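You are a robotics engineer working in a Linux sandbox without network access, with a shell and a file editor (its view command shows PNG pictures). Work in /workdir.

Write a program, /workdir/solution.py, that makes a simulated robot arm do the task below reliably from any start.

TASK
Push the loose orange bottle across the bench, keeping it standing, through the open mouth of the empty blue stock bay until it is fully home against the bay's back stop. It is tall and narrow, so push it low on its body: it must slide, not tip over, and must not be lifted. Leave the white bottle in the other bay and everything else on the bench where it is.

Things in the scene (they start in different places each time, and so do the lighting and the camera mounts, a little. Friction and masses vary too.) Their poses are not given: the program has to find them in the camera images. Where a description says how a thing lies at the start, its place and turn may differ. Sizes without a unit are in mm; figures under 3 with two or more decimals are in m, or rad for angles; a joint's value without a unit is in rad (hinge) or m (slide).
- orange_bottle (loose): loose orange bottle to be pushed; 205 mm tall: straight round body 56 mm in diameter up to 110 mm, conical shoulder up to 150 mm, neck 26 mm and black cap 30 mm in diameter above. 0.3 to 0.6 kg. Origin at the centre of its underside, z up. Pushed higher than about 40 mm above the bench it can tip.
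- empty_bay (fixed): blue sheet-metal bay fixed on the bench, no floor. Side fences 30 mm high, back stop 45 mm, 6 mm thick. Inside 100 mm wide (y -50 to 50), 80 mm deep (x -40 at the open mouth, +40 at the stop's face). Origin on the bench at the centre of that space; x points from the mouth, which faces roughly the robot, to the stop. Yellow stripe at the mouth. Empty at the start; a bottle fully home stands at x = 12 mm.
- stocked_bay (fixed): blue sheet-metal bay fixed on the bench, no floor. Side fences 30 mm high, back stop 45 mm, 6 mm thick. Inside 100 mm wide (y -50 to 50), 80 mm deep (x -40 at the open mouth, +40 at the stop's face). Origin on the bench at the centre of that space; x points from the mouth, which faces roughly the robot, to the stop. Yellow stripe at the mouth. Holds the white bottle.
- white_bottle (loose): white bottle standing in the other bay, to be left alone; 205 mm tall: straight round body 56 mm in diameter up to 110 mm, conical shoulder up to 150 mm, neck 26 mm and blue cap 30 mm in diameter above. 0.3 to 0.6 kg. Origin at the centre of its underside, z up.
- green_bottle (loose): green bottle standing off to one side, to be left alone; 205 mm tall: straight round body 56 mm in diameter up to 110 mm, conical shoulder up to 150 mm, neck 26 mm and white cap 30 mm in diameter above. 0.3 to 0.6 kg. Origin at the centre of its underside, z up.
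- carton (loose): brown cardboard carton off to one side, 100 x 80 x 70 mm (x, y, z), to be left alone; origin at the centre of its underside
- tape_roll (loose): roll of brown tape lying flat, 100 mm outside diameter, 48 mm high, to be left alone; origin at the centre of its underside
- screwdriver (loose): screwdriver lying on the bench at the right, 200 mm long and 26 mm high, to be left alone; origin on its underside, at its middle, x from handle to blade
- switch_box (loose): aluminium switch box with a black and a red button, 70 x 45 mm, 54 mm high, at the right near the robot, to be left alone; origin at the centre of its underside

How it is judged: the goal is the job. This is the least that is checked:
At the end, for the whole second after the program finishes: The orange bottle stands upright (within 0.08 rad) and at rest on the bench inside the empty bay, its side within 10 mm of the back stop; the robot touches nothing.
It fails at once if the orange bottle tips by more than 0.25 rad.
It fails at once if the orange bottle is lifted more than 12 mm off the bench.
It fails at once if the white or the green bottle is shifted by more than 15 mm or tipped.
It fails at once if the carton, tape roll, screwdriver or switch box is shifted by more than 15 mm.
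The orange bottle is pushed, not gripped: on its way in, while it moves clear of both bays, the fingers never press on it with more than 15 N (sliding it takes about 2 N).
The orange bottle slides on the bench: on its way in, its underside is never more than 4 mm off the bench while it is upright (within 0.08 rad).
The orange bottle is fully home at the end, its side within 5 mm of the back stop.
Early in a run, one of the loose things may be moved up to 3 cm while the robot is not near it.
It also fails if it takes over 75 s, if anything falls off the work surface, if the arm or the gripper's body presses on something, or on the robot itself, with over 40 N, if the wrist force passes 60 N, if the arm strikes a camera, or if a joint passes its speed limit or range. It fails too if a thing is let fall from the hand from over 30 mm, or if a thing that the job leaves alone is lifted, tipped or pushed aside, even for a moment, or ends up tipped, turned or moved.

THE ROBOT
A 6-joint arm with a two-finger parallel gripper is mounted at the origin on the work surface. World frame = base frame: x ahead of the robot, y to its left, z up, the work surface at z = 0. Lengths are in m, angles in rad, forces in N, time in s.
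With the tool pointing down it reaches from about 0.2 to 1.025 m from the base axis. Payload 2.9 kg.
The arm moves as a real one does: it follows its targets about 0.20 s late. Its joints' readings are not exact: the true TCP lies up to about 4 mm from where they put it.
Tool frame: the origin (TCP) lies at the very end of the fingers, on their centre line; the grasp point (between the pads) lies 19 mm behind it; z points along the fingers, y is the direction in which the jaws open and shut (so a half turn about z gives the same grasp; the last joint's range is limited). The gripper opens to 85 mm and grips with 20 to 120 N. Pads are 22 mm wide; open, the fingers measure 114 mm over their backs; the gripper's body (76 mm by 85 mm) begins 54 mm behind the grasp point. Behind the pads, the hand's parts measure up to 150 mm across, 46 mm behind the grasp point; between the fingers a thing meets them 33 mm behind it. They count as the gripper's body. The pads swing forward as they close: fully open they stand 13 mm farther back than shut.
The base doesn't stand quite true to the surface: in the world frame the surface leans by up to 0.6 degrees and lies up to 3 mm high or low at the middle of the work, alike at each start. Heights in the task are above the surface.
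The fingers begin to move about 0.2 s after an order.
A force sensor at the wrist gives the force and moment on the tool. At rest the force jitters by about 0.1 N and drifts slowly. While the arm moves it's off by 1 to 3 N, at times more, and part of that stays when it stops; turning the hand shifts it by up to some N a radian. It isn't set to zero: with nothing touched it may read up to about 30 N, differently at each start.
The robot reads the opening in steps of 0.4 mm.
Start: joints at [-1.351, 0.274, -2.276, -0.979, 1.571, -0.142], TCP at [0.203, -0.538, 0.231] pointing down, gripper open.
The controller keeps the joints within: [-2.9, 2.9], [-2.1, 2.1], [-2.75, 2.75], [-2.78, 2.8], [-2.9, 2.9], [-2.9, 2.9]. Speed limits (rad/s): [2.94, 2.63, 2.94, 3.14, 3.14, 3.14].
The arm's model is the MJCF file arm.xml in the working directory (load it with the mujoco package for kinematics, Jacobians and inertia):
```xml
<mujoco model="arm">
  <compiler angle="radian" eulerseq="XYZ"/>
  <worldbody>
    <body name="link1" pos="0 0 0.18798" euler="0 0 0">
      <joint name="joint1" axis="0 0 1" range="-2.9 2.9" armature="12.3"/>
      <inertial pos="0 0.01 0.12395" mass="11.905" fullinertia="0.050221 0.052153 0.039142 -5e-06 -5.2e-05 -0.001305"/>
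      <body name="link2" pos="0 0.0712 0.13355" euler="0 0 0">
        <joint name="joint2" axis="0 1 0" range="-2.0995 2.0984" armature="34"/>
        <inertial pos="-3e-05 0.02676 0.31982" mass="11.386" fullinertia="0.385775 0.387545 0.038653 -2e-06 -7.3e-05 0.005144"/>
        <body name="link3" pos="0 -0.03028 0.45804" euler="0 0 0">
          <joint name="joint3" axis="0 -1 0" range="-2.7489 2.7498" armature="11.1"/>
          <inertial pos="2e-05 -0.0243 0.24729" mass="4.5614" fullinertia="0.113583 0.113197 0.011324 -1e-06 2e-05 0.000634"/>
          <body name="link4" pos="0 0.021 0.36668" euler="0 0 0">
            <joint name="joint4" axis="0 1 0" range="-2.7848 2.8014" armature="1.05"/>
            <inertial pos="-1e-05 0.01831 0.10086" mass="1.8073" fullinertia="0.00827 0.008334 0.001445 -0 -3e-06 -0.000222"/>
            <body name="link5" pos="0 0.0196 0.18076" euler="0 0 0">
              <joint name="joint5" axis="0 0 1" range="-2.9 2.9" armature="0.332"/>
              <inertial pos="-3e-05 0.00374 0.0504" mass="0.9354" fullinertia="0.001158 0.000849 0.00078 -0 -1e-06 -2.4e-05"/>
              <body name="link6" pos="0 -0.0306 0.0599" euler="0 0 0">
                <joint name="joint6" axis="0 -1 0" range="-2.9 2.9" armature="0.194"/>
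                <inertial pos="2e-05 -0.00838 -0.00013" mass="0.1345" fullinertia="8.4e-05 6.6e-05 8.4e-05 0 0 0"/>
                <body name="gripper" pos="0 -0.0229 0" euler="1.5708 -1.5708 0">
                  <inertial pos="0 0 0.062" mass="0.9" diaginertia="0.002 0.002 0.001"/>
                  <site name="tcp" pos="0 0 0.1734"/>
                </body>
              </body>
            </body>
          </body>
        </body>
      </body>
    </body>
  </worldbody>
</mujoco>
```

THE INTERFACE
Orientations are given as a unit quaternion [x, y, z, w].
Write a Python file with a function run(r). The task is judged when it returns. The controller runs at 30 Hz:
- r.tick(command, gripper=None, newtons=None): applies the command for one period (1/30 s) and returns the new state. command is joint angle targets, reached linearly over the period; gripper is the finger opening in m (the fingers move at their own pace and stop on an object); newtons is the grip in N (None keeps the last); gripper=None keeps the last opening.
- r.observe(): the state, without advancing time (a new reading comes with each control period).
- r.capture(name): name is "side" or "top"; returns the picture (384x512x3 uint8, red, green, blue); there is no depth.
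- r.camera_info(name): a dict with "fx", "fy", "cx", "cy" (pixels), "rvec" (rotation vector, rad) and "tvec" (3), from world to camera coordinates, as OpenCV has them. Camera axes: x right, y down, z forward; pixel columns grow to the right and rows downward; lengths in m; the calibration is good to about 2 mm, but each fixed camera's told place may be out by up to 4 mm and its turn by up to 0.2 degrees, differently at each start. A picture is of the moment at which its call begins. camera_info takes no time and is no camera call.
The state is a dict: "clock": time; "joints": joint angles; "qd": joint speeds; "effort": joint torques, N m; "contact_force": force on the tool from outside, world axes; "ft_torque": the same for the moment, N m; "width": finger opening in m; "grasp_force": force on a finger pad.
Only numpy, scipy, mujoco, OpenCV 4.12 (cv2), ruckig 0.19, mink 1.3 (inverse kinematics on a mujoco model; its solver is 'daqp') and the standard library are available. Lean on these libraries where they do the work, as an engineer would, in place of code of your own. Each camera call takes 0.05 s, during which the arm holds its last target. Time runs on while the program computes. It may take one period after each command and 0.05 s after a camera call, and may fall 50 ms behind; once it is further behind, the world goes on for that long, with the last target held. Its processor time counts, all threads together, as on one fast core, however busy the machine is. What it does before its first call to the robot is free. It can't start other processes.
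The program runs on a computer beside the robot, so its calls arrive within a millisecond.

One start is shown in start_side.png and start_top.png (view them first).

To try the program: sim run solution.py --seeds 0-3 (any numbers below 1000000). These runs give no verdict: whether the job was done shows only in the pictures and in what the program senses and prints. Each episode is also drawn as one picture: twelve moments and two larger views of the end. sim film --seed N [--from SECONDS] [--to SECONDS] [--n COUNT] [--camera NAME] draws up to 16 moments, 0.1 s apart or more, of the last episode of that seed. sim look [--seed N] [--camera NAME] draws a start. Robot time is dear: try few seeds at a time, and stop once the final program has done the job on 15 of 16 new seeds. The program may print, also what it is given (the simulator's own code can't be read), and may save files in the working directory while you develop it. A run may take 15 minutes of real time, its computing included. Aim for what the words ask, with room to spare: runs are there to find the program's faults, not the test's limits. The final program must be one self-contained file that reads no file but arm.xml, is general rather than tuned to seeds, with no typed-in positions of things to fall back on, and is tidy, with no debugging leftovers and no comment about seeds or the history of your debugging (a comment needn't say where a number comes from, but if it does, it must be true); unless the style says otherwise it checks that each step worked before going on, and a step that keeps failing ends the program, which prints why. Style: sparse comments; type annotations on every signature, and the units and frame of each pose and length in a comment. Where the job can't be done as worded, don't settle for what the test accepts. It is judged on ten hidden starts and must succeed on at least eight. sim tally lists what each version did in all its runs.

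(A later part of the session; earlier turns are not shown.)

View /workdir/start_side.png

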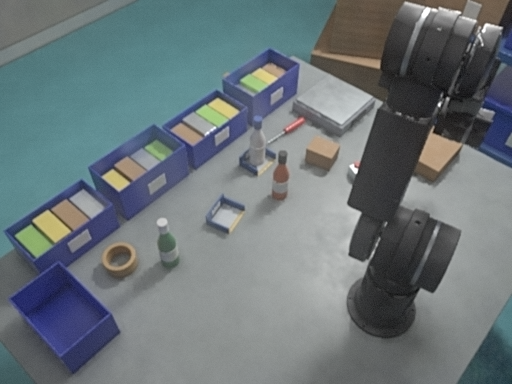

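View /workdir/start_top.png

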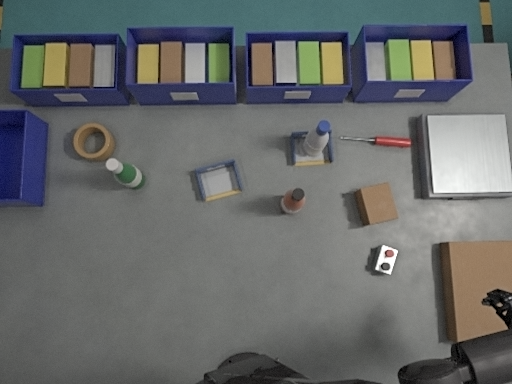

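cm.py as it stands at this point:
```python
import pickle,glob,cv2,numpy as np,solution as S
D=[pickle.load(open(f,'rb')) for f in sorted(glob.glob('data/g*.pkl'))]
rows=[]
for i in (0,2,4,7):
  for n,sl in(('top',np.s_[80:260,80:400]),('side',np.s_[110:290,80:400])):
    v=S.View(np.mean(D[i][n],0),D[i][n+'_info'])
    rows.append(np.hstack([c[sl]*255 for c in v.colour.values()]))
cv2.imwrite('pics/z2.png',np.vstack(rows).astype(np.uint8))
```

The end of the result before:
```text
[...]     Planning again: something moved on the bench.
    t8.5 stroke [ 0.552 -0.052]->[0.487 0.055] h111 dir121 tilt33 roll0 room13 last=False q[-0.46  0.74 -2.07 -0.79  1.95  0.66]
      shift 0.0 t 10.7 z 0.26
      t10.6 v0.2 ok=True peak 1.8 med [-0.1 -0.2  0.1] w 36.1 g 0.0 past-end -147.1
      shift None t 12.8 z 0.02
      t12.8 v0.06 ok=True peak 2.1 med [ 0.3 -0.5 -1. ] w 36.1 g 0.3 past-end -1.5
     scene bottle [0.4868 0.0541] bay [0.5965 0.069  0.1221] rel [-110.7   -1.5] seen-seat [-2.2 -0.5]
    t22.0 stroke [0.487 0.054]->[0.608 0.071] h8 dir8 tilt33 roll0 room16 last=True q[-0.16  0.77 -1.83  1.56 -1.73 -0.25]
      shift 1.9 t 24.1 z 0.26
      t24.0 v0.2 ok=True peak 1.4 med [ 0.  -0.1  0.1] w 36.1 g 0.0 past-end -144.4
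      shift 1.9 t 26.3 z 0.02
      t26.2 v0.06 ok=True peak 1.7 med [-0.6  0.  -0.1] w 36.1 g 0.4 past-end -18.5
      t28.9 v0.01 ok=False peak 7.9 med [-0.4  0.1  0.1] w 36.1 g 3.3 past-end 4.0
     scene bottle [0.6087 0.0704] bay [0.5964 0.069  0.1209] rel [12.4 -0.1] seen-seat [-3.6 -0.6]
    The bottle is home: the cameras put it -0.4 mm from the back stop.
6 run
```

```bash
cd /workdir; cat > still.py <<'E'
import pickle,glob,cv2,numpy as np,solution as S
ims=[]
for f in sorted(glob.glob('data/r*.pkl')):
    L=pickle.load(open(f,'rb'))['views']
    if len(L)<8: continue
    a,b=[np.mean([L[i][1],L[i+1][1]],0) for i in(0,-4)]
    ims.append(np.clip(128+3*(b-a),0,255).astype(np.uint8)[80:290,60:460,::-1])
ims+=[ims[0]*0]*(-len(ims)%4)
cv2.imwrite('pics/z.png',np.vstack([np.hstack(ims[i:i+4]) for i in range(0,len(ims),4)]))
E
python still.py; sim film --seed 25 --from 26.5 --to 31.5 --n 6; cat solution.py
```

View /workdir/pics/z.png

```text
picture: /workdir/pics/part_1_25.png
"""Push the orange bottle home into the empty bay.

The part-open fingertips form a V that centres the bottle, and the hand leans back so that
nothing else reaches it. Each cycle looks at the bench, plans a route of straight strokes
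and carries out the first one; the last stroke ends on feeling the back stop.

Lengths are in m, angles in rad, forces in N, and all are in the world frame unless noted.
"""
from dataclasses import dataclass
from functools import cache
from itertools import compress, count, product
from typing import Any

import cv2
import mink
import mujoco
import numpy as np
import ruckig
from scipy.interpolate import make_interp_spline
from scipy.ndimage import binary_fill_holes, map_coordinates
from scipy.optimize import minimize
from scipy.sparse.csgraph import dijkstra
from scipy.spatial.transform import Rotation

Array = np.ndarray

PERIOD = 1 / 30  # s
LAG_PERIODS = 7  # by which the arm trails its targets
STROKE_TIME, LAST_STROKE_START = 13.0, 56.5  # s
MAX_SETBACKS = 3

BOTTLE_RADIUS, BOTTLE_HEIGHT = 0.028, 0.205  # m
BOTTLE_BOUNDS = ((BOTTLE_RADIUS, 0.15), (0.018, BOTTLE_HEIGHT + 0.005))  # m: radius and height of two cylinders
SHOULDER_Z, CAP_Z = 0.12, 0.19  # m above the bench
# Bottle frame, m: lower z, lower radius, upper z, upper radius, part.
BOTTLE_PARTS = (
    (0.000, 0.028, 0.040, 0.028, "body"),
    (0.040, 0.028, 0.090, 0.028, "label"),
    (0.090, 0.028, 0.110, 0.028, "body"),
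    (0.110, 0.028, 0.150, 0.013, "body"),
    (0.150, 0.013, 0.170, 0.013, "body"),
    (0.170, 0.015, 0.205, 0.015, "cap"),
)
# Bay frame, m: x range, y range, z range.
STRIPE = ((-0.042, -0.03), (-0.05, 0.05), (0.0, 0.0))
BACK_STOP = ((0.04, 0.046), (-0.056, 0.056), (0.0, 0.045))
STOP_LABEL = ((0.04, 0.04), (-0.025, 0.025), (0.012, 0.036))
FENCES = (((-0.04, 0.04), (0.05, 0.056), (0.0, 0.03)), ((-0.04, 0.04), (-0.056, -0.05), (0.0, 0.03)))
HOME_X = 0.012  # m, bay frame
MAX_SHIFT = 0.006  # m that the bottle may seem to move between planning and pushing
HOME_TOLERANCE = 0.0035  # m, gap to the back stop as the cameras see it
HOMES_Y = (0, -0.007, 0.007, -0.013, 0.013)  # m, bay frame
# m, bay frame: extra stopping places in front of the mouth.
GATES = np.array([(x, y) for x in (-0.02, -0.035, -0.05, -0.07, -0.09, -0.11, -0.15)
                  for y in (0, -0.008, 0.008, -0.02, 0.02, -0.045, 0.045)])
MAX_ENTRY_ANGLE = 0.75  # rad from the bay's x axis

SEARCH_LOW, SEARCH_HIGH = np.array([0.25, -0.5]), np.array([0.85, 0.5])  # m, world xy
MAP_LOW, MAP_HIGH, MAP_CELL = np.array([0.0, -0.8]), np.array([1.1, 0.8]), 0.003  # m, world xy
BIN_HEIGHT, CARTON_HEIGHT, TAPE_HEIGHT, SWITCH_BOX_HEIGHT, SCREWDRIVER_HEIGHT = 0.14, 0.07, 0.048, 0.054, 0.03  # m
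LOOSE_MARGIN = 0.008  # m of extra room round things that can be shifted
USUAL_CLEARANCE, RESTING_CLEARANCE = 0.012, 0.008  # m beyond any margin, when moving and where the bottle stops
ROOM_COST = ((0.0, 0.004, 0.008, 0.013, 0.02, 0.035), (7.0, 3.8, 1.8, 0.6, 0.25, 0.0))  # clearance (m), cost in strokes

OPENING = 0.036  # m between the pads
TILTS = np.radians([33, 41, 49])  # of the tool from the vertical, fingertips leading; more gives more reach
# A stance is the hand's skew from the direction of the push and its sideways roll, rad.
USUAL_STANCES = np.radians([(skew, 0) for skew in (0, -10, 10, -19, 19)])
TIGHT_STANCES = np.radians(list(product((0, -10, 10, -19, 19, -27, 27), (0, -16, 16))))
MAX_SKEW = np.radians(31)  # the V loses the bottle at 40 degrees
V_CENTRE = np.array([-0.011, 0, -0.002])  # m, TCP frame: midway between the two corners that touch the bottle
LEAD = np.sqrt(BOTTLE_RADIUS ** 2 - (OPENING / 2) ** 2)  # m from the V's centre to the seated bottle's axis
PUSH_Z, HOVER_Z = 0.026, 0.26  # m, heights of the V's centre when pushing and of the TCP when hovering
RUN_UP, BACK_OFF = 0.022, 0.018  # m between the V and the bottle, before and after pushing
SEAT_ZONE, SEAT_OVERTRAVEL = 0.018, 0.015  # m before and past the expected home
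LIFT_SPEED, PUSH_SPEED, SEAT_SPEED = 0.2, 0.06, 0.01  # m/s
GUARD_FORCE, SEAT_FORCE = 11.0, 5.0  # N

# Joint angles, rad. The flipped wrist keeps joint 4 high while pushing away from the base.
PARK = np.array([-1.35, 0.1, -1.5, 1.0, 0.0, 0.0])
PLAIN_WRIST = np.array([0.0, 0.3, -1.8, -0.4, 1.57, 0.0])
FLIPPED_WRIST = np.array([0.0, 0.6, -1.6, 1.8, -1.57, 0.0])
WRIST_TRAIL, WRIST_OFFSET = 0.145, 0.08  # m: the wrist is behind the bottle, and left of the arm's plane
SWING_ARCH, CEILING = 0.2, 1.0  # rad of shoulder lift halfway through a swing; m, greatest height of the arm
JOINT_BOUNDS = np.array([2.7, 1.9, 2.7, 2.6, 2.7, 2.7])

# Bounding spheres, m: centre in the TCP frame and radius.
HAND_SPHERES = np.array(
    [(0, side * y, z, radius) for side in (1, -1) for y, z, radius in (
        (0.022, -0.011, 0.012), (0.023, -0.03, 0.013), (0.022, -0.052, 0.02),
        (0.041, -0.052, 0.014), (0.05, -0.074, 0.015), (0.055, -0.096, 0.018))]
    + [(0, 0, -0.105, 0.048), (0, 0, -0.14, 0.046), (0, 0, -0.18, 0.044),
       (0, 0, -0.227, 0.045), (0, 0, -0.285, 0.044)])
# Bounding spheres, m: centre in the named link's frame and radius.
LINK_SPHERES = {
    "link1": [(0, 0, -0.17, 0.1), (0, 0, -0.06, 0.09), (0, 0, 0.04, 0.09),
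              (0, -0.06, 0.134, 0.095), (0, 0.05, 0.134, 0.095)],
    "link2": [(0, 0.04, z, 0.085) for z in (0.0, 0.1, 0.18, 0.26, 0.34)]
             + [(0, y, 0.458, 0.095) for y in (-0.04, 0.04, 0.12)],
    "link3": [(0, -0.035, z, 0.062) for z in (0.1, 0.16, 0.22, 0.28)]
             + [(0, y, 0.367, 0.065) for y in (-0.08, -0.025, 0.03)],
    "link4": [(0, 0.02, z, 0.048) for z in (0.07, 0.105, 0.14, 0.175)],
}


class TaskError(Exception):
    """A step failed in a way that ends the job."""


def unit(angle: Array | float) -> Array:
    return np.stack([np.cos(angle), np.sin(angle)], axis=-1)


def at_height(xy: Array, z: float) -> Array:
    return np.concatenate([xy, np.full(xy.shape[:-1] + (1,), z)], axis=-1)


def grid(low: Array, high: Array, step: float) -> Array:
    """Points (n, 2) covering a rectangle; m, in the frame of its corners."""
    axes = [np.arange(a, b + step / 2, step) for a, b in zip(low, high)]
    return np.stack(np.meshgrid(*axes), axis=-1).reshape(-1, 2)


def from_bay(bay: Array, points: Array) -> Array:
    """Bay-frame points (m, xy or xyz) in the world; a bay pose is world x, y (m) and yaw (rad)."""
    out = np.array(points, dtype=float)
    out[..., :2] = bay[:2] + out[..., :1] * unit(bay[2]) + out[..., 1:2] * unit(bay[2] + np.pi / 2)
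    return out


def to_bay(bay: Array, xy: Array) -> Array:
    """World xy (m) in the bay's frame."""
    return (xy - bay[:2]) @ unit(bay[2] + np.array([0, np.pi / 2])).T


def corners(box: tuple) -> Array:
    return np.stack(np.meshgrid(*box), axis=-1).reshape(-1, 3)


def bottle_solids(**colours: str) -> list:
    """Convex solids (bottle frame, m) of a bottle, with the colours of the named parts."""
    return [(np.vstack([at_height(r0 * RING, z0), at_height(r1 * RING, z1)]), colours.get(part))
            for z0, r0, z1, r1, part in BOTTLE_PARTS]


RING = unit(np.linspace(0, 2 * np.pi, 20, endpoint=False))
ORANGE_SOLIDS, GREEN_SOLIDS = bottle_solids(body="orange", cap="dark"), bottle_solids(body="green")
BAY_SOLIDS = [(corners(STRIPE), "yellow"), (corners(BACK_STOP), "blue"), (corners(STOP_LABEL), None),
              *((corners(fence), "blue") for fence in FENCES)]


def placed(solids: list, pose: Array) -> list:
    """Convex solids (own frame, m) set at a world pose: x, y (m) and optionally yaw (rad)."""
    pose = np.append(pose, 0.0)[:3]
    return [(from_bay(pose, points), colour) for points, colour in solids]


def fill_hull(canvas: Array, pixels: Array, value: int) -> None:
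    hull = cv2.convexHull(np.round(pixels * 16).astype(np.int32))
    cv2.fillConvexPoly(canvas, hull, value, shift=4)


def grown(mask: Array, pixels: int) -> Array:
    kernel = cv2.getStructuringElement(cv2.MORPH_ELLIPSE, (2 * pixels + 1,) * 2)
    return cv2.dilate(mask.astype(np.uint8), kernel) > 0


def blobs(mask: Array, min_area: int) -> list[Array]:
    total, labels, stats, _ = cv2.connectedComponentsWithStats(mask.astype(np.uint8))
    return [labels == i for i in range(1, total) if stats[i, cv2.CC_STAT_AREA] >= min_area]


# ---------------------------------------------------------------- perception

class View:
    """A calibrated picture, split into maps of how strongly each pixel shows each colour."""

    def __init__(self, picture: Array, info: dict) -> None:
        lens = np.array([[info["fx"], 0, info["cx"]], [0, info["fy"], info["cy"]], [0, 0, 1]])
        self.focal = info["fx"]
        self.matrix = lens @ np.c_[cv2.Rodrigues(np.asarray(info["rvec"]))[0], info["tvec"]]
        self.shape = picture.shape[:2]

        # Most of the search area is bare grey bench, which sets the white balance.
        picture = picture.astype(np.float32)
        u, v = self.project(at_height(grid(SEARCH_LOW, SEARCH_HIGH, 0.03), 0)).astype(int).T
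        grey = np.median(picture[v.clip(0, self.shape[0] - 1), u.clip(0, self.shape[1] - 1)], axis=0)
        red, green, blue = cv2.split(picture / grey)
        total = red + green + blue + 0.3
        rg, gb = (red - green) / total, (green - blue) / total
        self.saturation = np.maximum(np.maximum(abs(rg), abs(gb)), abs(rg + gb))
        self.warm = rg + gb > 0.06
        self.red = (rg > 0.07) & (abs(gb) < 0.17 * rg)
        self.bin_blue = (gb < -0.045) & (rg > 0.25 * gb)
        self.colour = {
            "orange": np.clip((rg - 0.5 * abs(gb)) / 0.09, 0, 1) * ~self.red,
            "green": np.clip(np.minimum(-rg, 1.5 * gb) / 0.12, 0, 1) * (-rg > 0.7 * gb),
            "yellow": np.clip((gb - 0.6 * abs(rg)) / 0.07, 0, 1),
            "blue": np.clip(np.minimum(-rg - gb, -5 * rg) / 0.16, 0, 1),
            "dark": np.clip((2.6 - total) / 1.1, 0, 1) * np.clip(1.5 - self.saturation / 0.12, 0, 1),
        }

    def project(self, points: Array) -> Array:
        """Pixels (column, row) of world points (m)."""
        p = points @ self.matrix[:, :3].T + self.matrix[:, 3]
        return p[..., :2] / p[..., 2:]

    def sample(self, colour: str, points: Array, blur: float) -> Array:
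        """A colour's strength at world points (m), blurred over some pixels."""
        u, v = np.moveaxis(self.project(points), -1, 0)
        return map_coordinates(cv2.GaussianBlur(self.colour[colour], (0, 0), blur), [v, u], order=1)

    def silhouette(self, solids: list) -> Array:
        """Pixels covered by convex solids (world, m)."""
        mask = np.zeros(self.shape, np.uint8)
        for points, _ in solids:
            fill_hull(mask, self.project(points), 1)
        return mask > 0

    def behind(self, spheres: Array) -> Array:
        """Pixels that spheres (world centre and radius, m) may hide."""
        mask = np.zeros(self.shape, np.uint8)
        depths = spheres[:, :3] @ self.matrix[2, :3] + self.matrix[2, 3]
        for (u, v), radius in zip(self.project(spheres[:, :3]), spheres[:, 3] * self.focal / depths):
            cv2.circle(mask, (int(u), int(v)), int(1.25 * radius), 1, -1)
        return mask > 0

    def bins(self) -> Array:
        """Pixels of the large storage bins and their contents."""
        mask = np.zeros(self.shape, bool)
        for blob in blobs(grown(self.bin_blue, 1), 600):
            mask |= blob
        return binary_fill_holes(mask)

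    def fit(self, solids: list, guess: Array, hidden: Array) -> tuple[Array, float]:
        """The world pose (m, rad) at which the drawn model best matches the picture, and the match."""
        fine = 3
        outline = np.vstack([self.project(points) for points, _ in placed(solids, guess)])
        low = np.maximum(outline.min(0).astype(int) - 8, 0)
        high = np.minimum(outline.max(0).astype(int) + 9, self.shape[::-1])
        window = np.s_[low[1]:high[1], low[0]:high[0]]
        seen = ~hidden[window]
        colours = sorted({colour for _, colour in solids if colour})
        codes = {None: 0} | {colour: i + 1 for i, colour in enumerate(colours)}

        def mismatch(pose: Array) -> float:
            canvas = np.zeros(fine * np.array(seen.shape), np.uint8)
            for points, colour in placed(solids, pose):
                fill_hull(canvas, (self.project(points) - low + 0.5) * fine - 0.5, codes[colour])
            match = 0.0
            for colour in colours:
                drawn = cv2.resize((canvas == codes[colour]).astype(np.float32), seen.shape[::-1],
                                   interpolation=cv2.INTER_AREA)
                drawn = cv2.GaussianBlur(drawn, (0, 0), 0.9)[seen]
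                shown = self.colour[colour][window][seen]
                drawn, shown = drawn - drawn.mean(), shown - shown.mean()
                match += drawn @ shown / (np.linalg.norm(drawn) * np.linalg.norm(shown) + 1e-6)
            return -match / len(colours)

        if seen.mean() < 0.2:
            return guess, 0.0
        simplex = np.vstack([guess, guess + np.diag([0.005, 0.005, 0.07][:len(guess)])])
        result = minimize(mismatch, guess, method="Nelder-Mead",
                          options={"initial_simplex": simplex, "xatol": 5e-4, "fatol": 1e-3, "maxfev": 120})
        return result.x, -result.fun


def spot(views: list[View], cues: dict[str, float], places: Array, name: str) -> Array:
    """Of the places (world xy, m), the one where both cameras see each colour at its height (m)."""
    seen = [view.sample(colour, at_height(places, z), 3.0) for view in views for colour, z in cues.items()]
    strength = np.prod(np.maximum(seen, 0.1), axis=0) ** (1 / len(seen))
    if strength.max() < 0.25:
        raise TaskError(f"cannot find the {name}")
    return places[strength.argmax()]


def spot_bays(top: View, places: Array, bins: Array) -> list[Array]:
    """Rough world poses (m, rad) of the two bays: a thin yellow stripe between two blue fences."""
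    places = places[top.sample("yellow", at_height(places, 0), 1.5) > 0.12]
    stripe_x = np.mean(STRIPE[0])
    poses = np.vstack([np.c_[places - stripe_x * unit(yaw), np.full(len(places), yaw)]
                       for yaw in np.arange(-0.9, 0.91, 0.1)])
    ahead, left = unit(poses[:, 2])[:, None], unit(poses[:, 2] + np.pi / 2)[:, None]
    span = np.linspace(-0.035, 0.035, 5)[:, None]  # m, bay frame

    def along(colour: str, x: Array | float, y: Array | float, z: float) -> Array:
        """Mean colour on a row of bay-frame points (m), for each pose."""
        return top.sample(colour, at_height(poses[:, None, :2] + x * ahead + y * left, z), 1.5).mean(1)

    stripe = along("yellow", stripe_x, span, 0) - along("yellow", stripe_x + 0.02, span, 0)
    score = stripe * along("blue", span, 0.053, 0.02) * along("blue", span, -0.053, 0.02)
    bays = []
    for _ in range(6):
        if score.max(initial=0) <= 0:
            break
        guess = poses[score.argmax()]
        score[np.linalg.norm(poses[:, :2] - guess[:2], axis=1) < 0.07] = 0
< truncated lines 299-616 >
...e, gates.min(0)) - 0.12, SEARCH_LOW)
    high = np.minimum(np.maximum(bottle, gates.max(0)) + (0.03, 0.09), SEARCH_HIGH)
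    step = np.sqrt(np.prod(high - low) / 150)
    vias = np.vstack([grid(low, high, step), bottle + 0.03 * RING, gates])
    vias = vias[scene.obstacles.clearance(at_height(at_height(vias, 0), BOTTLE_RADIUS)) > RESTING_CLEARANCE]
    straight_on = np.clip(to_bay(scene.bay, bottle)[1], -0.022, 0.022)
    homes = from_bay(scene.bay, np.array([(HOME_X, y) for y in (*HOMES_Y, straight_on)]))
    places = np.vstack([bottle, vias, homes])
    return places, np.arange(len(places)) > len(vias)


def stroke_room(obstacles: Obstacles, places: Array, last: Array, headings: Array, rolls: Array) -> Array:
    """Least clearance (m) of the bottle and hand on strokes between places (world xy, m), as [stance, from, to]."""
    size = len(places)
    shares = np.linspace(0, 1, 16, dtype=np.float32)[:, None, None, None]
    level = cache(obstacles.level)

    def least(z: float, paths: Array) -> Array:
        """Least distance (m) to an obstacle at height z (m) along each path of map cells."""
        values = cv2.remap(level(round(z, 3)), paths.reshape(-1, size, 2), None, cv2.INTER_LINEAR,
                           borderMode=cv2.BORDER_REPLICATE)
        return values.reshape(-1, size, size).min(0)

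    cells = ((places - MAP_LOW) / MAP_CELL).astype(np.float32)
    lengths = np.linalg.norm(places - places[:, None], axis=-1, keepdims=True).astype(np.float32) + 1e-6
    # The bottle may begin in a tight spot, and on a last stroke it has to meet the stop.
    slack = (RESTING_CLEARANCE - obstacles.clearance(at_height(at_height(places, 0), BOTTLE_RADIUS))).clip(0)
    bottle_shares = np.minimum(shares, 1 - np.float32(0.022) * last[:, None] / lengths)
    rooms = []
    for heading, roll in zip(headings, rolls):
        ahead, left = ((unit(heading + turn) / MAP_CELL).astype(np.float32) for turn in (0, np.pi / 2))
        bends = cells[:, None] + centring(lengths) * ahead
        steps = cells - bends
        room = least(0.0, bends + bottle_shares * steps) - BOTTLE_RADIUS + slack[:, None]
        paths = np.concatenate([bends + shares * steps, [cells[:, None] - RUN_UP * ahead]])
        offset, rotation = pushing_pose(0.0, roll, TILTS[0])
        for (x, y, z), radius in zip((offset + HAND_SPHERES[:, :3] @ rotation.T).tolist(), HAND_SPHERES[:, 3]):
            room = np.minimum(room, least(z, paths + (x * ahead + y * left)) - radius)
        rooms.append(room)
    return np.array(rooms)


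def stroke_table(scene: Scene, places: Array, last: Array, stances: Array) -> tuple[Array, Array, Array]:
    """Cost, hand heading (rad) and clearance (m) of strokes between places (world xy, m), as [stance, from, to]."""
    steps = places - places[:, None]
    lengths, directions = np.linalg.norm(steps, axis=-1), np.arctan2(steps[..., 1], steps[..., 0])
    skews, rolls = stances.T[..., None, None]
    headings = directions + skews
    skews = np.arctan2(lengths * np.sin(skews), lengths * np.cos(skews) - centring(lengths))
    room = stroke_room(scene.obstacles, places, last, headings, stances[:, 1])
    entry = np.minimum(np.cos(directions - scene.bay[2]), np.cos(headings - scene.bay[2]))
    costs = 1 + 1.5 * lengths + 4 * (skews ** 2 + rolls ** 2) + np.interp(room, *ROOM_COST)
    costs[..., last] += 20 * abs(to_bay(scene.bay, places[last])[:, 1]) + 3 * (1 - entry[..., last])
    allowed = (abs(skews) < MAX_SKEW) & ~last[:, None]
    allowed &= np.logical_or(*usable_wrists(places[:, None], places, headings))
    allowed &= np.where(last, entry > np.cos(MAX_ENTRY_ANGLE), lengths > 0.02)
    return np.where(allowed, costs, np.inf), headings, room


def plan_motion(kinematics: Kinematics, obstacles: Obstacles, stroke: Stroke) -> Motion | None:
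    """Arm motion for a stroke from the parked posture and back, if a collision-free one exists."""
    stages = (-RUN_UP, stroke.centring, stroke.length + SEAT_OVERTRAVEL * stroke.last)  # m along the stroke
    seats = at_height(np.array([stroke.bottle(travel) for travel in stages]), 0)
    azimuth = np.arctan2(stroke.end[1], stroke.end[0])
    room = min(stroke.room, USUAL_CLEARANCE) - MAP_CELL
    back, outward = -unit(stroke.heading), unit(stroke.heading + np.pi / 2)
    outward *= np.sign(outward @ stroke.end)
    postures = compress([(PLAIN_WRIST, (0 * back, 0.04 * back + 0.09 * outward)),
                         (FLIPPED_WRIST, (0 * back, 0.06 * back, 0.12 * back))],
                        usable_wrists(stroke.start, stroke.end, stroke.heading))
    for tilt, (wrist, slants) in product(TILTS, postures):
        seed = np.r_[azimuth, wrist[1:]]
        offset, rotation = pushing_pose(stroke.heading, stroke.roll, tilt)
        if kinematics.tool(seed)[1][:, 1] @ rotation[:, 1] < 0:
            rotation = rotation * [-1, -1, 1]
        low = kinematics.solve(seats[0] + offset, rotation, seed)
        push = None if low is None else kinematics.line(low, *(seats[1:] + offset))
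        if push is None:
            continue
        travel = np.linspace(-RUN_UP, stroke.length, 25)
        bottles = np.array([stroke.bottle(distance) for distance in travel.clip(0)])
        if not kinematics.is_clear(push.at(RUN_UP + travel), obstacles, bottles, room):
            continue
        withdrawn = push.at(RUN_UP + stroke.length - BACK_OFF)
        for slant in slants:
            lifts = [kinematics.line(q, hover_over(kinematics.tool(q)[0], slant)) for q in (low, withdrawn)]
            if all(lift is not None and kinematics.is_clear(lift.joints, obstacles, bottle, room)
                   and kinematics.can_swing(lift.joints[-1], PARK)
                   for lift, bottle in zip(lifts, (stroke.start, stroke.end))):
                return Motion(stroke, slant, Line(lifts[0].marks, lifts[0].joints[::-1]), push)
    return None


def cheapest_route(costs: Array, is_home: Array, max_strokes: int) -> list[tuple[int, int, int]]:
    """Indices (stance, from, to) of the strokes from place 0 to a home; empty if there is no way."""
    for surcharge in (0, 2, 50):
        totals, previous = dijkstra(costs.min(0) + surcharge, indices=0, return_predecessors=True)
        totals[~is_home] = np.inf
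        if not np.isfinite(totals.min()):
            break
        route, end = [], totals.argmin()
        while end != 0:
            route.insert(0, (costs[:, previous[end], end].argmin(), previous[end], end))
            end = previous[end]
        if len(route) <= max_strokes:
            return route
    return []


def search(kinematics: Kinematics, scene: Scene, stances: Array, clearance: float, max_strokes: int) -> Motion | None:
    """The first stroke of the cheapest route that keeps a clearance (m) and that the arm can follow to its end."""
    places, is_home = stopping_places(scene)
    costs, headings, rooms = stroke_table(scene, places, is_home, stances)
    costs[rooms < clearance] = np.inf
    motions: dict[tuple, Motion | None] = {}
    for _ in range(80):
        route = cheapest_route(costs, is_home, max_strokes)
        if not route:
            break
        for key in reversed(route):
            stance, start, end = key
            stroke = Stroke(places[start], places[end], headings[key], stances[stance, 1], is_home[end], rooms[key])
            if key not in motions:
                motions[key] = plan_motion(kinematics, scene.obstacles, stroke)
            if motions[key] is None:
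                # Strokes much like this one are unlikely to suit the arm either.
                near_start, near_end = (np.linalg.norm(places - places[i], axis=1) < 0.045 for i in (start, end))
                alike = (np.cos(headings - stroke.heading) > np.cos(0.08)) & near_start[:, None] & near_end
                costs[alike & (stances[:, 1] == stroke.roll)[:, None, None]] = np.inf
                break
        else:
            return motions[route[0]]
    return None


def plan(kinematics: Kinematics, scene: Scene, clock: float) -> Motion:
    """The next stroke of a route that can be finished in the time left at this clock reading (s)."""
    max_strokes = 1 + int((LAST_STROKE_START - clock) // STROKE_TIME)
    if max_strokes < 1:
        raise TaskError("there is no time for another stroke")
    motion = (search(kinematics, scene, USUAL_STANCES, USUAL_CLEARANCE, max_strokes)
              or search(kinematics, scene, TIGHT_STANCES, 0.0, max_strokes))
    if motion is None:
        raise TaskError(f"no route of up to {max_strokes} strokes leaves room for the bottle and the hand")
    return motion


# ---------------------------------------------------------------- acting

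def profile(start: float, end: float, speed: float, acceleration: float) -> Array:
    """Set points, one a period, of a smooth move along one axis (m or rad; limits per s and s^2)."""
    request, trajectory = ruckig.InputParameter(1), ruckig.Trajectory(1)
    request.current_position, request.target_position = [start], [end]
    request.max_velocity, request.max_acceleration, request.max_jerk = [speed], [acceleration], [6 * acceleration]
    ruckig.Ruckig(1).calculate(request, trajectory)
    times = np.append(np.arange(PERIOD, trajectory.duration, PERIOD), trajectory.duration)
    return np.array([trajectory.at_time(time)[0][0] for time in times])


class Arm:
    def __init__(self, robot: Any, kinematics: Kinematics) -> None:
        self.robot, self.kinematics = robot, kinematics
        self.state = robot.observe()
        self.command = np.array(self.state["joints"])  # rad
        self.forces = [self.state["contact_force"]]  # N, world axes

    def tick(self, q: Array) -> None:
        self.command = q
        self.state = self.robot.tick(q, gripper=OPENING, newtons=40.0)
        self.forces.append(self.state["contact_force"])

    def force(self, periods: int) -> Array:
        """Mean wrist force (N, world axes) over the last periods."""
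        return np.mean(self.forces[-periods:], axis=0)

    def settle(self) -> None:
        for _ in range(45):
            self.tick(self.command)
            if abs(self.state["joints"] - self.command).max() < 0.003 and abs(self.state["qd"]).max() < 0.02:
                return
        raise TaskError("the arm does not reach its target")

    def swing(self, q: Array) -> None:
        """Joint-space move (rad) above the things on the bench."""
        span = max(abs(q - self.command).max(), 1.0)  # rad
        for point in swing_path(self.command, q, profile(0, span, 1.8, 3.8) / span):
            self.tick(point)
        self.settle()

    def follow(self, line: Line, start: float, end: float, speed: float, limit: float = np.inf) -> bool:
        """Move between two distances (m) along a line; stop and return False if the force changes by limit (N)."""
        rest = self.force(4)
        for q in line.at(np.r_[profile(start, end, speed, 0.5), np.full(LAG_PERIODS, end)]):
            self.tick(q)
            if np.linalg.norm(self.force(2) - rest) > limit:
                self.command = np.array(self.state["joints"])
                return False
        return True

    def go_straight(self, target: Array, speed: float) -> None:
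        """Move the TCP to a world position (m) at a speed (m/s)."""
        line = self.kinematics.line(self.command, target)
        if line is None:
            raise TaskError("the hand cannot withdraw in a straight line")
        self.follow(line, 0, line.marks[-1], speed)

    def look(self, frames: int) -> list[View]:
        return [View(np.mean([self.robot.capture(name) for _ in range(frames)], axis=0),
                     self.robot.camera_info(name)) for name in ("top", "side")]


def push(arm: Arm, motion: Motion) -> str | None:
    """Push along the stroke and back away from the bottle. Returns what went wrong, if anything."""
    stroke, line = motion.stroke, motion.push
    seat = RUN_UP + stroke.length - SEAT_ZONE * stroke.last  # m along the line
    problem = None
    if not arm.follow(line, 0, seat, PUSH_SPEED, GUARD_FORCE):
        problem = "the push was blocked"
    elif stroke.last and arm.follow(line, seat, line.marks[-1], SEAT_SPEED, SEAT_FORCE):
        problem = "the back stop was not felt"
    arm.go_straight(arm.kinematics.tool(arm.command)[0] - BACK_OFF * at_height(stroke.direction, 0), PUSH_SPEED)
    return problem


def check_scene(arm: Arm, scene: Scene, must_see_bottle: bool) -> str | None:
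    """Look whether the bench is still as planned for. Returns what is wrong, if anything."""
    views, arm_now = arm.look(1), arm.kinematics.spheres(arm.command)
    if colour_appeared(scene, views, arm.kinematics.spheres(PARK), arm_now):
        return "something moved on the bench"
    shift = bottle_shift(scene, views, arm_now)
    if shift is None:
        return "the arm hid the bottle" if must_see_bottle else None
    return "the bottle moved" if shift > MAX_SHIFT else None


def perform(arm: Arm, scene: Scene, motion: Motion, first: bool) -> str | None:
    """Carry out a stroke from the parked posture and back. Returns what went wrong, if anything."""
    arm.swing(motion.descent.joints[0])
    # Things are most likely to be shifted early on, so the first approach takes nothing on trust.
    problem = check_scene(arm, scene, must_see_bottle=first)
    if not problem:
        if arm.follow(motion.descent, 0, motion.descent.marks[-1], LIFT_SPEED, GUARD_FORCE):
            problem = check_scene(arm, scene, must_see_bottle=False) or push(arm, motion)
        else:
            problem = "the hand met something on its way down"
        arm.go_straight(hover_over(arm.kinematics.tool(arm.command)[0], motion.slant), LIFT_SPEED)
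    arm.swing(PARK)
    return problem


def stock_bay(arm: Arm) -> None:
    arm.swing(PARK)
    if abs(arm.state["width"] - OPENING) > 0.003:
        raise TaskError("the fingers did not reach their opening")
    scene = read_scene(arm.look(2))
    setbacks = 0
    for attempt in count():
        motion = plan(arm.kinematics, scene, arm.robot.observe()["clock"])
        problem = perform(arm, scene, motion, first=attempt == 0)
        scene = read_scene(arm.look(2), scene)

        x, y = to_bay(scene.bay, scene.bottle)
        if motion.stroke.last and -0.01 < HOME_X - x < HOME_TOLERANCE and abs(y) < 0.03:
            print(f"The bottle is home: the cameras put it {1000 * (HOME_X - x):.1f} mm from the back stop.")
            return
        if not problem and (motion.stroke.last or np.linalg.norm(scene.bottle - motion.stroke.end) > 0.02):
            problem = "the bottle did not arrive where it was pushed"
        if problem:
            setbacks += 1
            if setbacks > MAX_SETBACKS:
                raise TaskError(f"too many setbacks, the last being that {problem}")
            print(f"Planning again: {problem}.")


def run(r: Any) -> None:
    kinematics = Kinematics()
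    try:
        stock_bay(Arm(r, kinematics))
    except TaskError as error:
        print(f"Stopped: {error}.")
```

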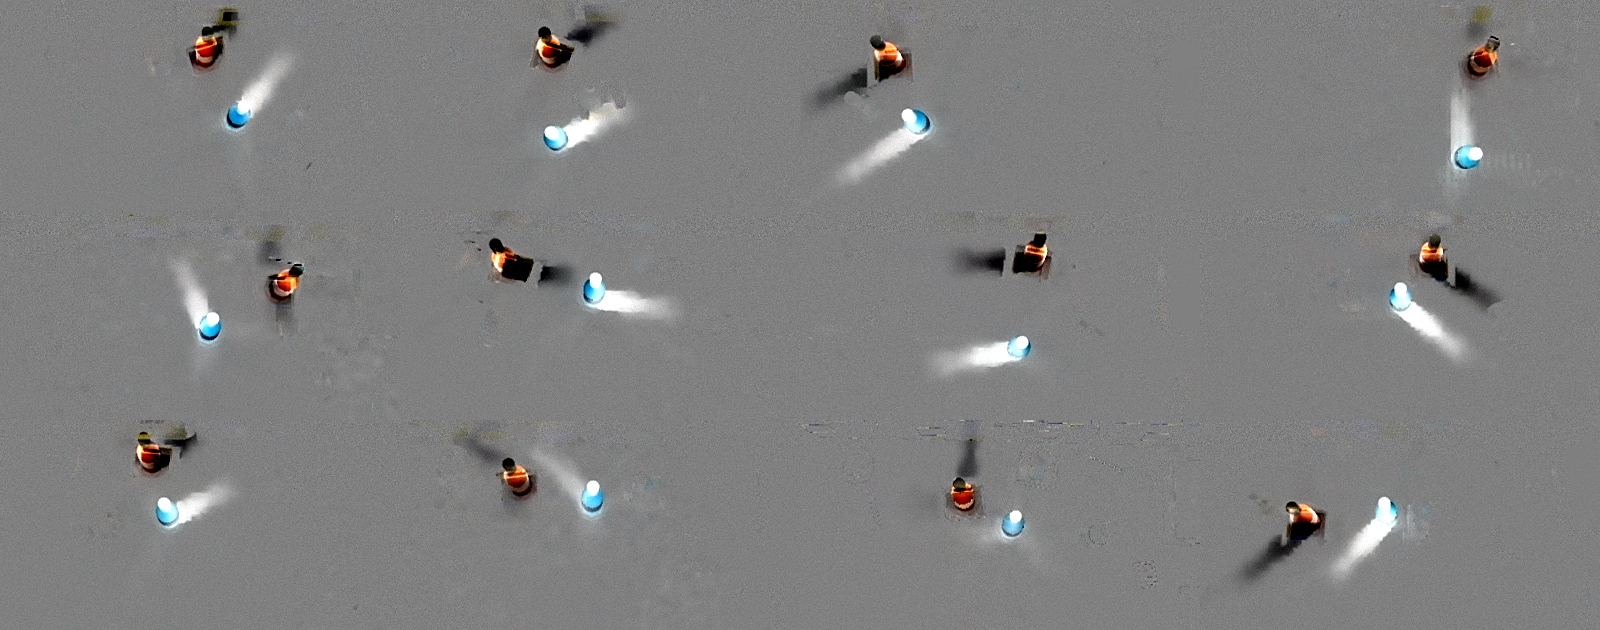

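View /workdir/pics/part_1_25.png

```bash
cd /workdir; cat > capm.py <<'E'
import pickle,glob,numpy as np,solution as S
def test(V,tag):
    top=V[0];b=top.bins();P=S.grid(S.SEARCH_LOW,S.SEARCH_HIGH,.005);u,v=top.project(S.at_height(P,0)).T
    P=P[S.map_coordinates(b.astype(np.uint8),[v,u],order=0,cval=1)==0]
    ins=S.grid(np.array([-.02,-.03]),np.array([.02,.03]),.004);o=[]
    for bay in S.spot_bays(top,P,b):
        s=np.array([w.sample('blue',S.at_height(S.from_bay(bay,ins),.19),3.) for w in V]);g=np.sqrt(np.maximum(s,.1).prod(0));k=g.argmax();o.append((round(g[k],2),s[:,k].round(2).tolist(),(ins[k]*1e3).round().tolist(),round(bay[0],2)))
    o.sort(reverse=True);return o[0][0]-o[1][0],tag,o
R=[]
for i,f in enumerate(sorted(glob.glob('data/g*.pkl'))):
    d=pickle.load(open(f,'rb'));R.append(test([S.View(np.mean(d[n][:2],0),d[n+'_info']) for n in('top','side')],i))
for f in sorted(glob.glob('data/r*.pkl')):
    L=pickle.load(open(f,'rb'))['views'][-4:];R.append(test([S.View(L[k][1],L[k][2]) for k in(0,2)],'end'))
for r in sorted(R,key=lambda r:r[0])[:10]:print(round(r[0],2),r[1],[(float(a),b,c,float(d)) for a,b,c,d in r[2]])
print([r[2][0][2] for r in R])
E
python capm.py; sed -n 297,450p solution.py
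```

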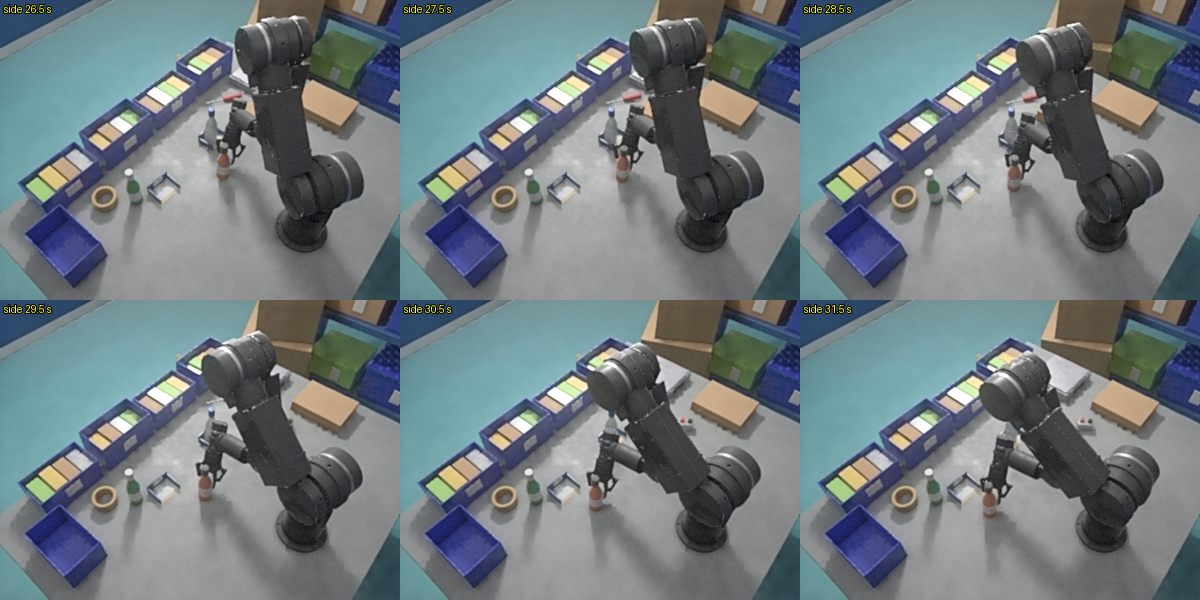

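```text
0.21 0 [(0.8399999737739563, [0.8999999761581421, 0.7900000214576721], [8.0, 10.0], 0.56), (0.6299999952316284, [0.6399999856948853, 0.6299999952316284], [-8.0, 6.0], 0.68)]
0.22 1 [(0.9300000071525574, [0.9200000166893005, 0.9300000071525574], [4.0, 2.0], 0.64), (0.7099999785423279, [0.5799999833106995, 0.8799999952316284], [-16.0, -22.0], 0.68)]
0.25 15 [(0.9100000262260437, [0.9300000071525574, 0.8999999761581421], [8.0, -6.0], 0.64), (0.6600000262260437, [0.5600000023841858, 0.7799999713897705], [-12.0, 18.0], 0.7)]
0.32 end [(0.9300000071525574, [0.9300000071525574, 0.9300000071525574], [4.0, 6.0], 0.64), (0.6100000143051147, [0.44999998807907104, 0.8399999737739563], [-16.0, -22.0], 0.68)]
0.33 24 [(0.5199999809265137, [0.800000011920929, 0.3400000035762787], [8.0, 10.0], 0.55), (0.1899999976158142, [0.3499999940395355, 0.029999999329447746], [-20.0, 6.0], 0.53)]
0.33 2 [(0.8600000143051147, [0.8199999928474426, 0.8999999761581421], [4.0, 2.0], 0.62), (0.5299999713897705, [0.5299999713897705, 0.5400000214576721], [-8.0, -22.0], 0.67)]
0.35 32 [(0.5799999833106995, [0.8600000143051147, 0.38999998569488525], [8.0, 14.0], 0.6), (0.23000000417232513, [0.36000001430511475, 0.14000000059604645], [-8.0, 2.0], 0.65)]
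0.39 end [(0.5299999713897705, [0.7900000214576721, 0.3499999940395355], [8.0, 10.0], 0.55), (0.14000000059604645, [0.20000000298023224, 0.0], [-20.0, 10.0], 0.53)]
0.39 34 [(0.7200000286102295, [0.7099999785423279, 0.7400000095367432], [8.0, -6.0], 0.63), (0.33000001311302185, [0.25999999046325684, 0.4300000071525574], [8.0, 10.0], 0.55)]
0.43 end [(0.5899999737739563, [0.8500000238418579, 0.4000000059604645], [8.0, 14.0], 0.6), (0.1599999964237213, [0.0, 0.25999999046325684], [8.0, -30.0], 0.65)]
[[8.0, 10.0], [4.0, 2.0], [4.0, 2.0], [12.0, 2.0], [8.0, 14.0], [8.0, 6.0], [8.0, -10.0], [12.0, -2.0], [8.0, -6.0], [8.0, 2.0], [12.0, 10.0], [8.0, 2.0], [8.0, 10.0], [8.0, 10.0], [4.0, -6.0], [8.0, -6.0], [16.0, -6.0], [12.0, 10.0], [8.0, 6.0], [8.0, -6.0], [8.0, 2.0], [4.0, 2.0], [12.0, 6.0], [12.0, 2.0], [8.0, 10.0], [0.0, -2.0], [8.0, 2.0], [4.0, 6.0], [12.0, -6.0], [0.0, 2.0], [8.0, -2.0], [4.0, -6.0], [8.0, 14.0], [8.0, 10.0], [8.0, -6.0], [8.0, -6.0], [8.0, 10.0], [16.0, 10.0], [12.0, 2.0], [4.0, 6.0], [8.0, 10.0], [8.0, 14.0], [8.0, 10.0], [0.0, 2.0], [12.0, 6.0], [8.0, -6.0], [4.0, 2.0], [8.0, -6.0], [8.0, -6.0], [12.0, 2.0], [8.0, 10.0]]
        score[np.linalg.norm(poses[:, :2] - guess[:2], axis=1) < 0.07] = 0
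        pose, match = top.fit(BAY_SOLIDS, guess, bins)
        if match > 0.55:
            bays.append(pose)
        if len(bays) == 2:
            return bays
    raise TaskError("cannot find both bays")


def refine(views: list[View], solids: list, guess: Array, hidden: list[Array], name: str) -> Array:
    """World pose (m, rad) from the top camera, averaged with the side camera's if that agrees."""
    top_pose, top_match = views[0].fit(solids, guess, hidden[0])
    if top_match < 0.45:
        raise TaskError(f"the {name} does not look as it should")
    side_pose, side_match = views[1].fit(solids, top_pose, hidden[1])
    if side_match < 0.45 or np.linalg.norm((side_pose - top_pose)[:2]) > 0.02:
        return top_pose
    return 0.6 * top_pose + 0.4 * side_pose


class Obstacles:
    """Upright prisms on the bench, held as one distance map for each height."""

    def __init__(self) -> None:
        self.size = tuple(int(n) for n in (MAP_HIGH - MAP_LOW) / MAP_CELL)
        self.distance: dict[float, Array] = {}

    def add(self, footprint: Array, height: float, margin: float) -> None:
        """Add a footprint on the map's grid with its height (m) and a margin (m) round and over it."""
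        height += margin
        distance = cv2.distanceTransform((footprint == 0).astype(np.uint8), cv2.DIST_L2, 5) * MAP_CELL
        self.distance[height] = np.minimum(self.distance.get(height, np.inf), distance - margin)

    def add_hulls(self, outlines: list[Array], height: float, margin: float) -> None:
        """Add the convex hulls of world points (m)."""
        footprint = np.zeros(self.size[::-1], np.uint8)
        for points in outlines:
            fill_hull(footprint, (points[:, :2] - MAP_LOW) / MAP_CELL, 1)
        self.add(footprint, height, margin - MAP_CELL / 3)

    def add_pixels(self, top: View, mask: Array, height: float, margin: float, solid: bool = False) -> None:
        """Add whatever may stand behind some top-camera pixels; a solid prism must show its top there too."""
        footprint = np.ones(self.size[::-1], np.uint8)
        for z in (0, height) if solid else (0,):
            cells = np.array([[MAP_CELL, 0, MAP_LOW[0]], [0, MAP_CELL, MAP_LOW[1]], [0, 0, z], [0, 0, 1]])
            footprint &= cv2.warpPerspective(mask.astype(np.uint8), top.matrix @ cells, self.size,
                                             flags=cv2.INTER_NEAREST | cv2.WARP_INVERSE_MAP)
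        self.add(footprint, height, margin)

    def level(self, z: float) -> Array:
        """Map of the distance (m) to the nearest obstacle at height z (m)."""
        return np.min([np.sqrt(np.maximum(distance, 0) ** 2 + float(max(z - height, 0)) ** 2)
                       for height, distance in self.distance.items()], axis=0)

    def clearance(self, spheres: Array) -> Array:
        """Distance (m) from each sphere (world centre and radius, m) to the nearest obstacle."""
        cells = np.clip(np.round((spheres[..., :2] - MAP_LOW) / MAP_CELL).astype(int), 0, np.array(self.size) - 1)
        nearest = np.full(spheres.shape[:-1], np.inf)
        for height, distance in self.distance.items():
            beside = np.maximum(distance[cells[..., 1], cells[..., 0]], 0)
            nearest = np.minimum(nearest, np.hypot(beside, np.maximum(spheres[..., 2] - height, 0)))
        return nearest - spheres[..., 3]


@dataclass
class Scene:
    views: list[View]  # top, side
    bottle: Array  # world xy, m
    bay: Array  # the empty bay: world x, y (m) and yaw (rad)
    bay_sightings: list[Array]  # that pose as measured at each look so far
    obstacles: Obstacles  # everything but the orange bottle


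def add_clutter(obstacles: Obstacles, top: View, known: Array) -> None:
    """Add the brown and red things outside the known pixels."""
    warm = np.zeros(top.shape, bool)
    for blob in blobs(top.warm & ~known, 25):
        warm |= blob
    for height in (TAPE_HEIGHT, CARTON_HEIGHT):
        obstacles.add_pixels(top, binary_fill_holes(warm), height, LOOSE_MARGIN, solid=True)
    # Only the red parts of the screwdriver and the switch box show, so allow for the rest.
    for blob in blobs(top.red & ~known, 12):
        centre, sides, angle = cv2.minAreaRect(cv2.findNonZero(blob.astype(np.uint8)))
        if max(sides) > 2 * min(sides):
            reach = 1.7 * max(sides) * unit(np.radians(angle + 90 * (sides[1] > sides[0])))
            shaft = np.zeros(top.shape, np.uint8)
            cv2.line(shaft, np.int32(centre - reach).tolist(), np.int32(centre + reach).tolist(), 1, 5)
            obstacles.add_pixels(top, shaft, SCREWDRIVER_HEIGHT, LOOSE_MARGIN)
        else:
            obstacles.add_pixels(top, blob, SWITCH_BOX_HEIGHT, 0.05 + LOOSE_MARGIN)


def read_scene(views: list[View], earlier: Scene | None = None) -> Scene:
    top = views[0]
    bins = [view.bins() for view in views]
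    places = grid(SEARCH_LOW, SEARCH_HIGH, 0.005)
    u, v = top.project(at_height(places, 0)).T
    places = places[map_coordinates(bins[0].astype(np.uint8), [v, u], order=0, cval=1) == 0]

    bottle = spot(views, {"orange": SHOULDER_Z, "dark": CAP_Z}, places, "orange bottle")
    green = spot(views, {"green": SHOULDER_Z}, places, "green bottle")
    bays = spot_bays(top, places, bins[0])
    inside = grid(np.array([-0.02, -0.03]), np.array([0.02, 0.03]), 0.004)  # m, bay frame
    white = spot(views, {"blue": CAP_Z}, np.vstack([from_bay(bay, inside) for bay in bays]), "white bottle")
    stocked, empty = (bays[i] for i in np.argsort([np.linalg.norm(bay[:2] - white) for bay in bays]))

    bottle = refine(views, ORANGE_SOLIDS, bottle, bins, "orange bottle")
    green = refine(views, GREEN_SOLIDS, green, bins, "green bottle")
    bottles = [solid for xy in (bottle, green, white) for solid in placed(bottle_solids(), xy)]
    hidden = [mask | grown(view.silhouette(bottles), 2) for view, mask in zip(views, bins)]
    sightings = (earlier.bay_sightings if earlier else []) + [refine(views, BAY_SOLIDS, empty, hidden, "empty bay")]
    empty = np.median(sightings, axis=0)
    stocked = top.fit(BAY_SOLIDS, stocked, hidden[0])[0]

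    obstacles = Obstacles()
    obstacles.add_pixels(top, bins[0], BIN_HEIGHT, 0.005)
    for radius, height in BOTTLE_BOUNDS:
        obstacles.add_hulls([xy + radius * RING for xy in (green, white)], height, LOOSE_MARGIN)
    for bay, margin in ((empty, 0.0), (stocked, 0.005)):
        obstacles.add_hulls([from_bay(bay, corners(fence)) for fence in FENCES], FENCES[0][2][1], margin)
        obstacles.add_hulls([from_bay(bay, corners(BACK_STOP))], BACK_STOP[2][1], margin)
    known = top.silhouette(bottles + placed(BAY_SOLIDS, empty) + placed(BAY_SOLIDS, stocked))
    add_clutter(obstacles, top, grown(known, 4) | bins[0])
    return Scene(views, bottle, empty, sightings, obstacles)


def colour_appeared(scene: Scene, views: list[View], arm_then: Array, arm_now: Array) -> bool:
    """Whether colour now shows where the bench was bare, given the arm's spheres (world, m) at both looks."""
    bounds = corners(((SEARCH_LOW[0], SEARCH_HIGH[0]), (SEARCH_LOW[1], SEARCH_HIGH[1]), (0, BOTTLE_HEIGHT)))
    for before, now in zip(scene.views, views):
        watched = before.silhouette([(bounds, None)]) & ~before.behind(arm_then)
        # The glossy arm mirrors the bins, so only orange counts near it.
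        watched &= ~now.behind(arm_now) | (now.colour["orange"] > 0.6)
        if blobs(watched & (now.saturation > 0.09) & ~grown(before.saturation > 0.05, 1), 12):
            return True
    return False


def bottle_shift(scene: Scene, views: list[View], arm_now: Array) -> float | None:
    """How far (m) the orange bottle has moved, or None if the arm (world spheres, m) hides it from both cameras."""
    body = bottle_solids(body="orange")
    shifts = []
    for before, now in zip(scene.views, views):
        hidden = now.behind(arm_now)
        if hidden[now.silhouette(placed(body, scene.bottle))].mean() < 0.2:
            was = before.fit(body, scene.bottle, hidden)[0]
            shifts.append(float(np.linalg.norm(now.fit(body, was, hidden)[0] - was)))
    return min(shifts, default=None)


# ---------------------------------------------------------------- planning

def pushing_pose(heading: float, roll: float, tilt: float) -> tuple[Array, Array]:
    """TCP position (m, world axes, from the seated bottle's foot) and rotation for the hand's angles (rad)."""
```

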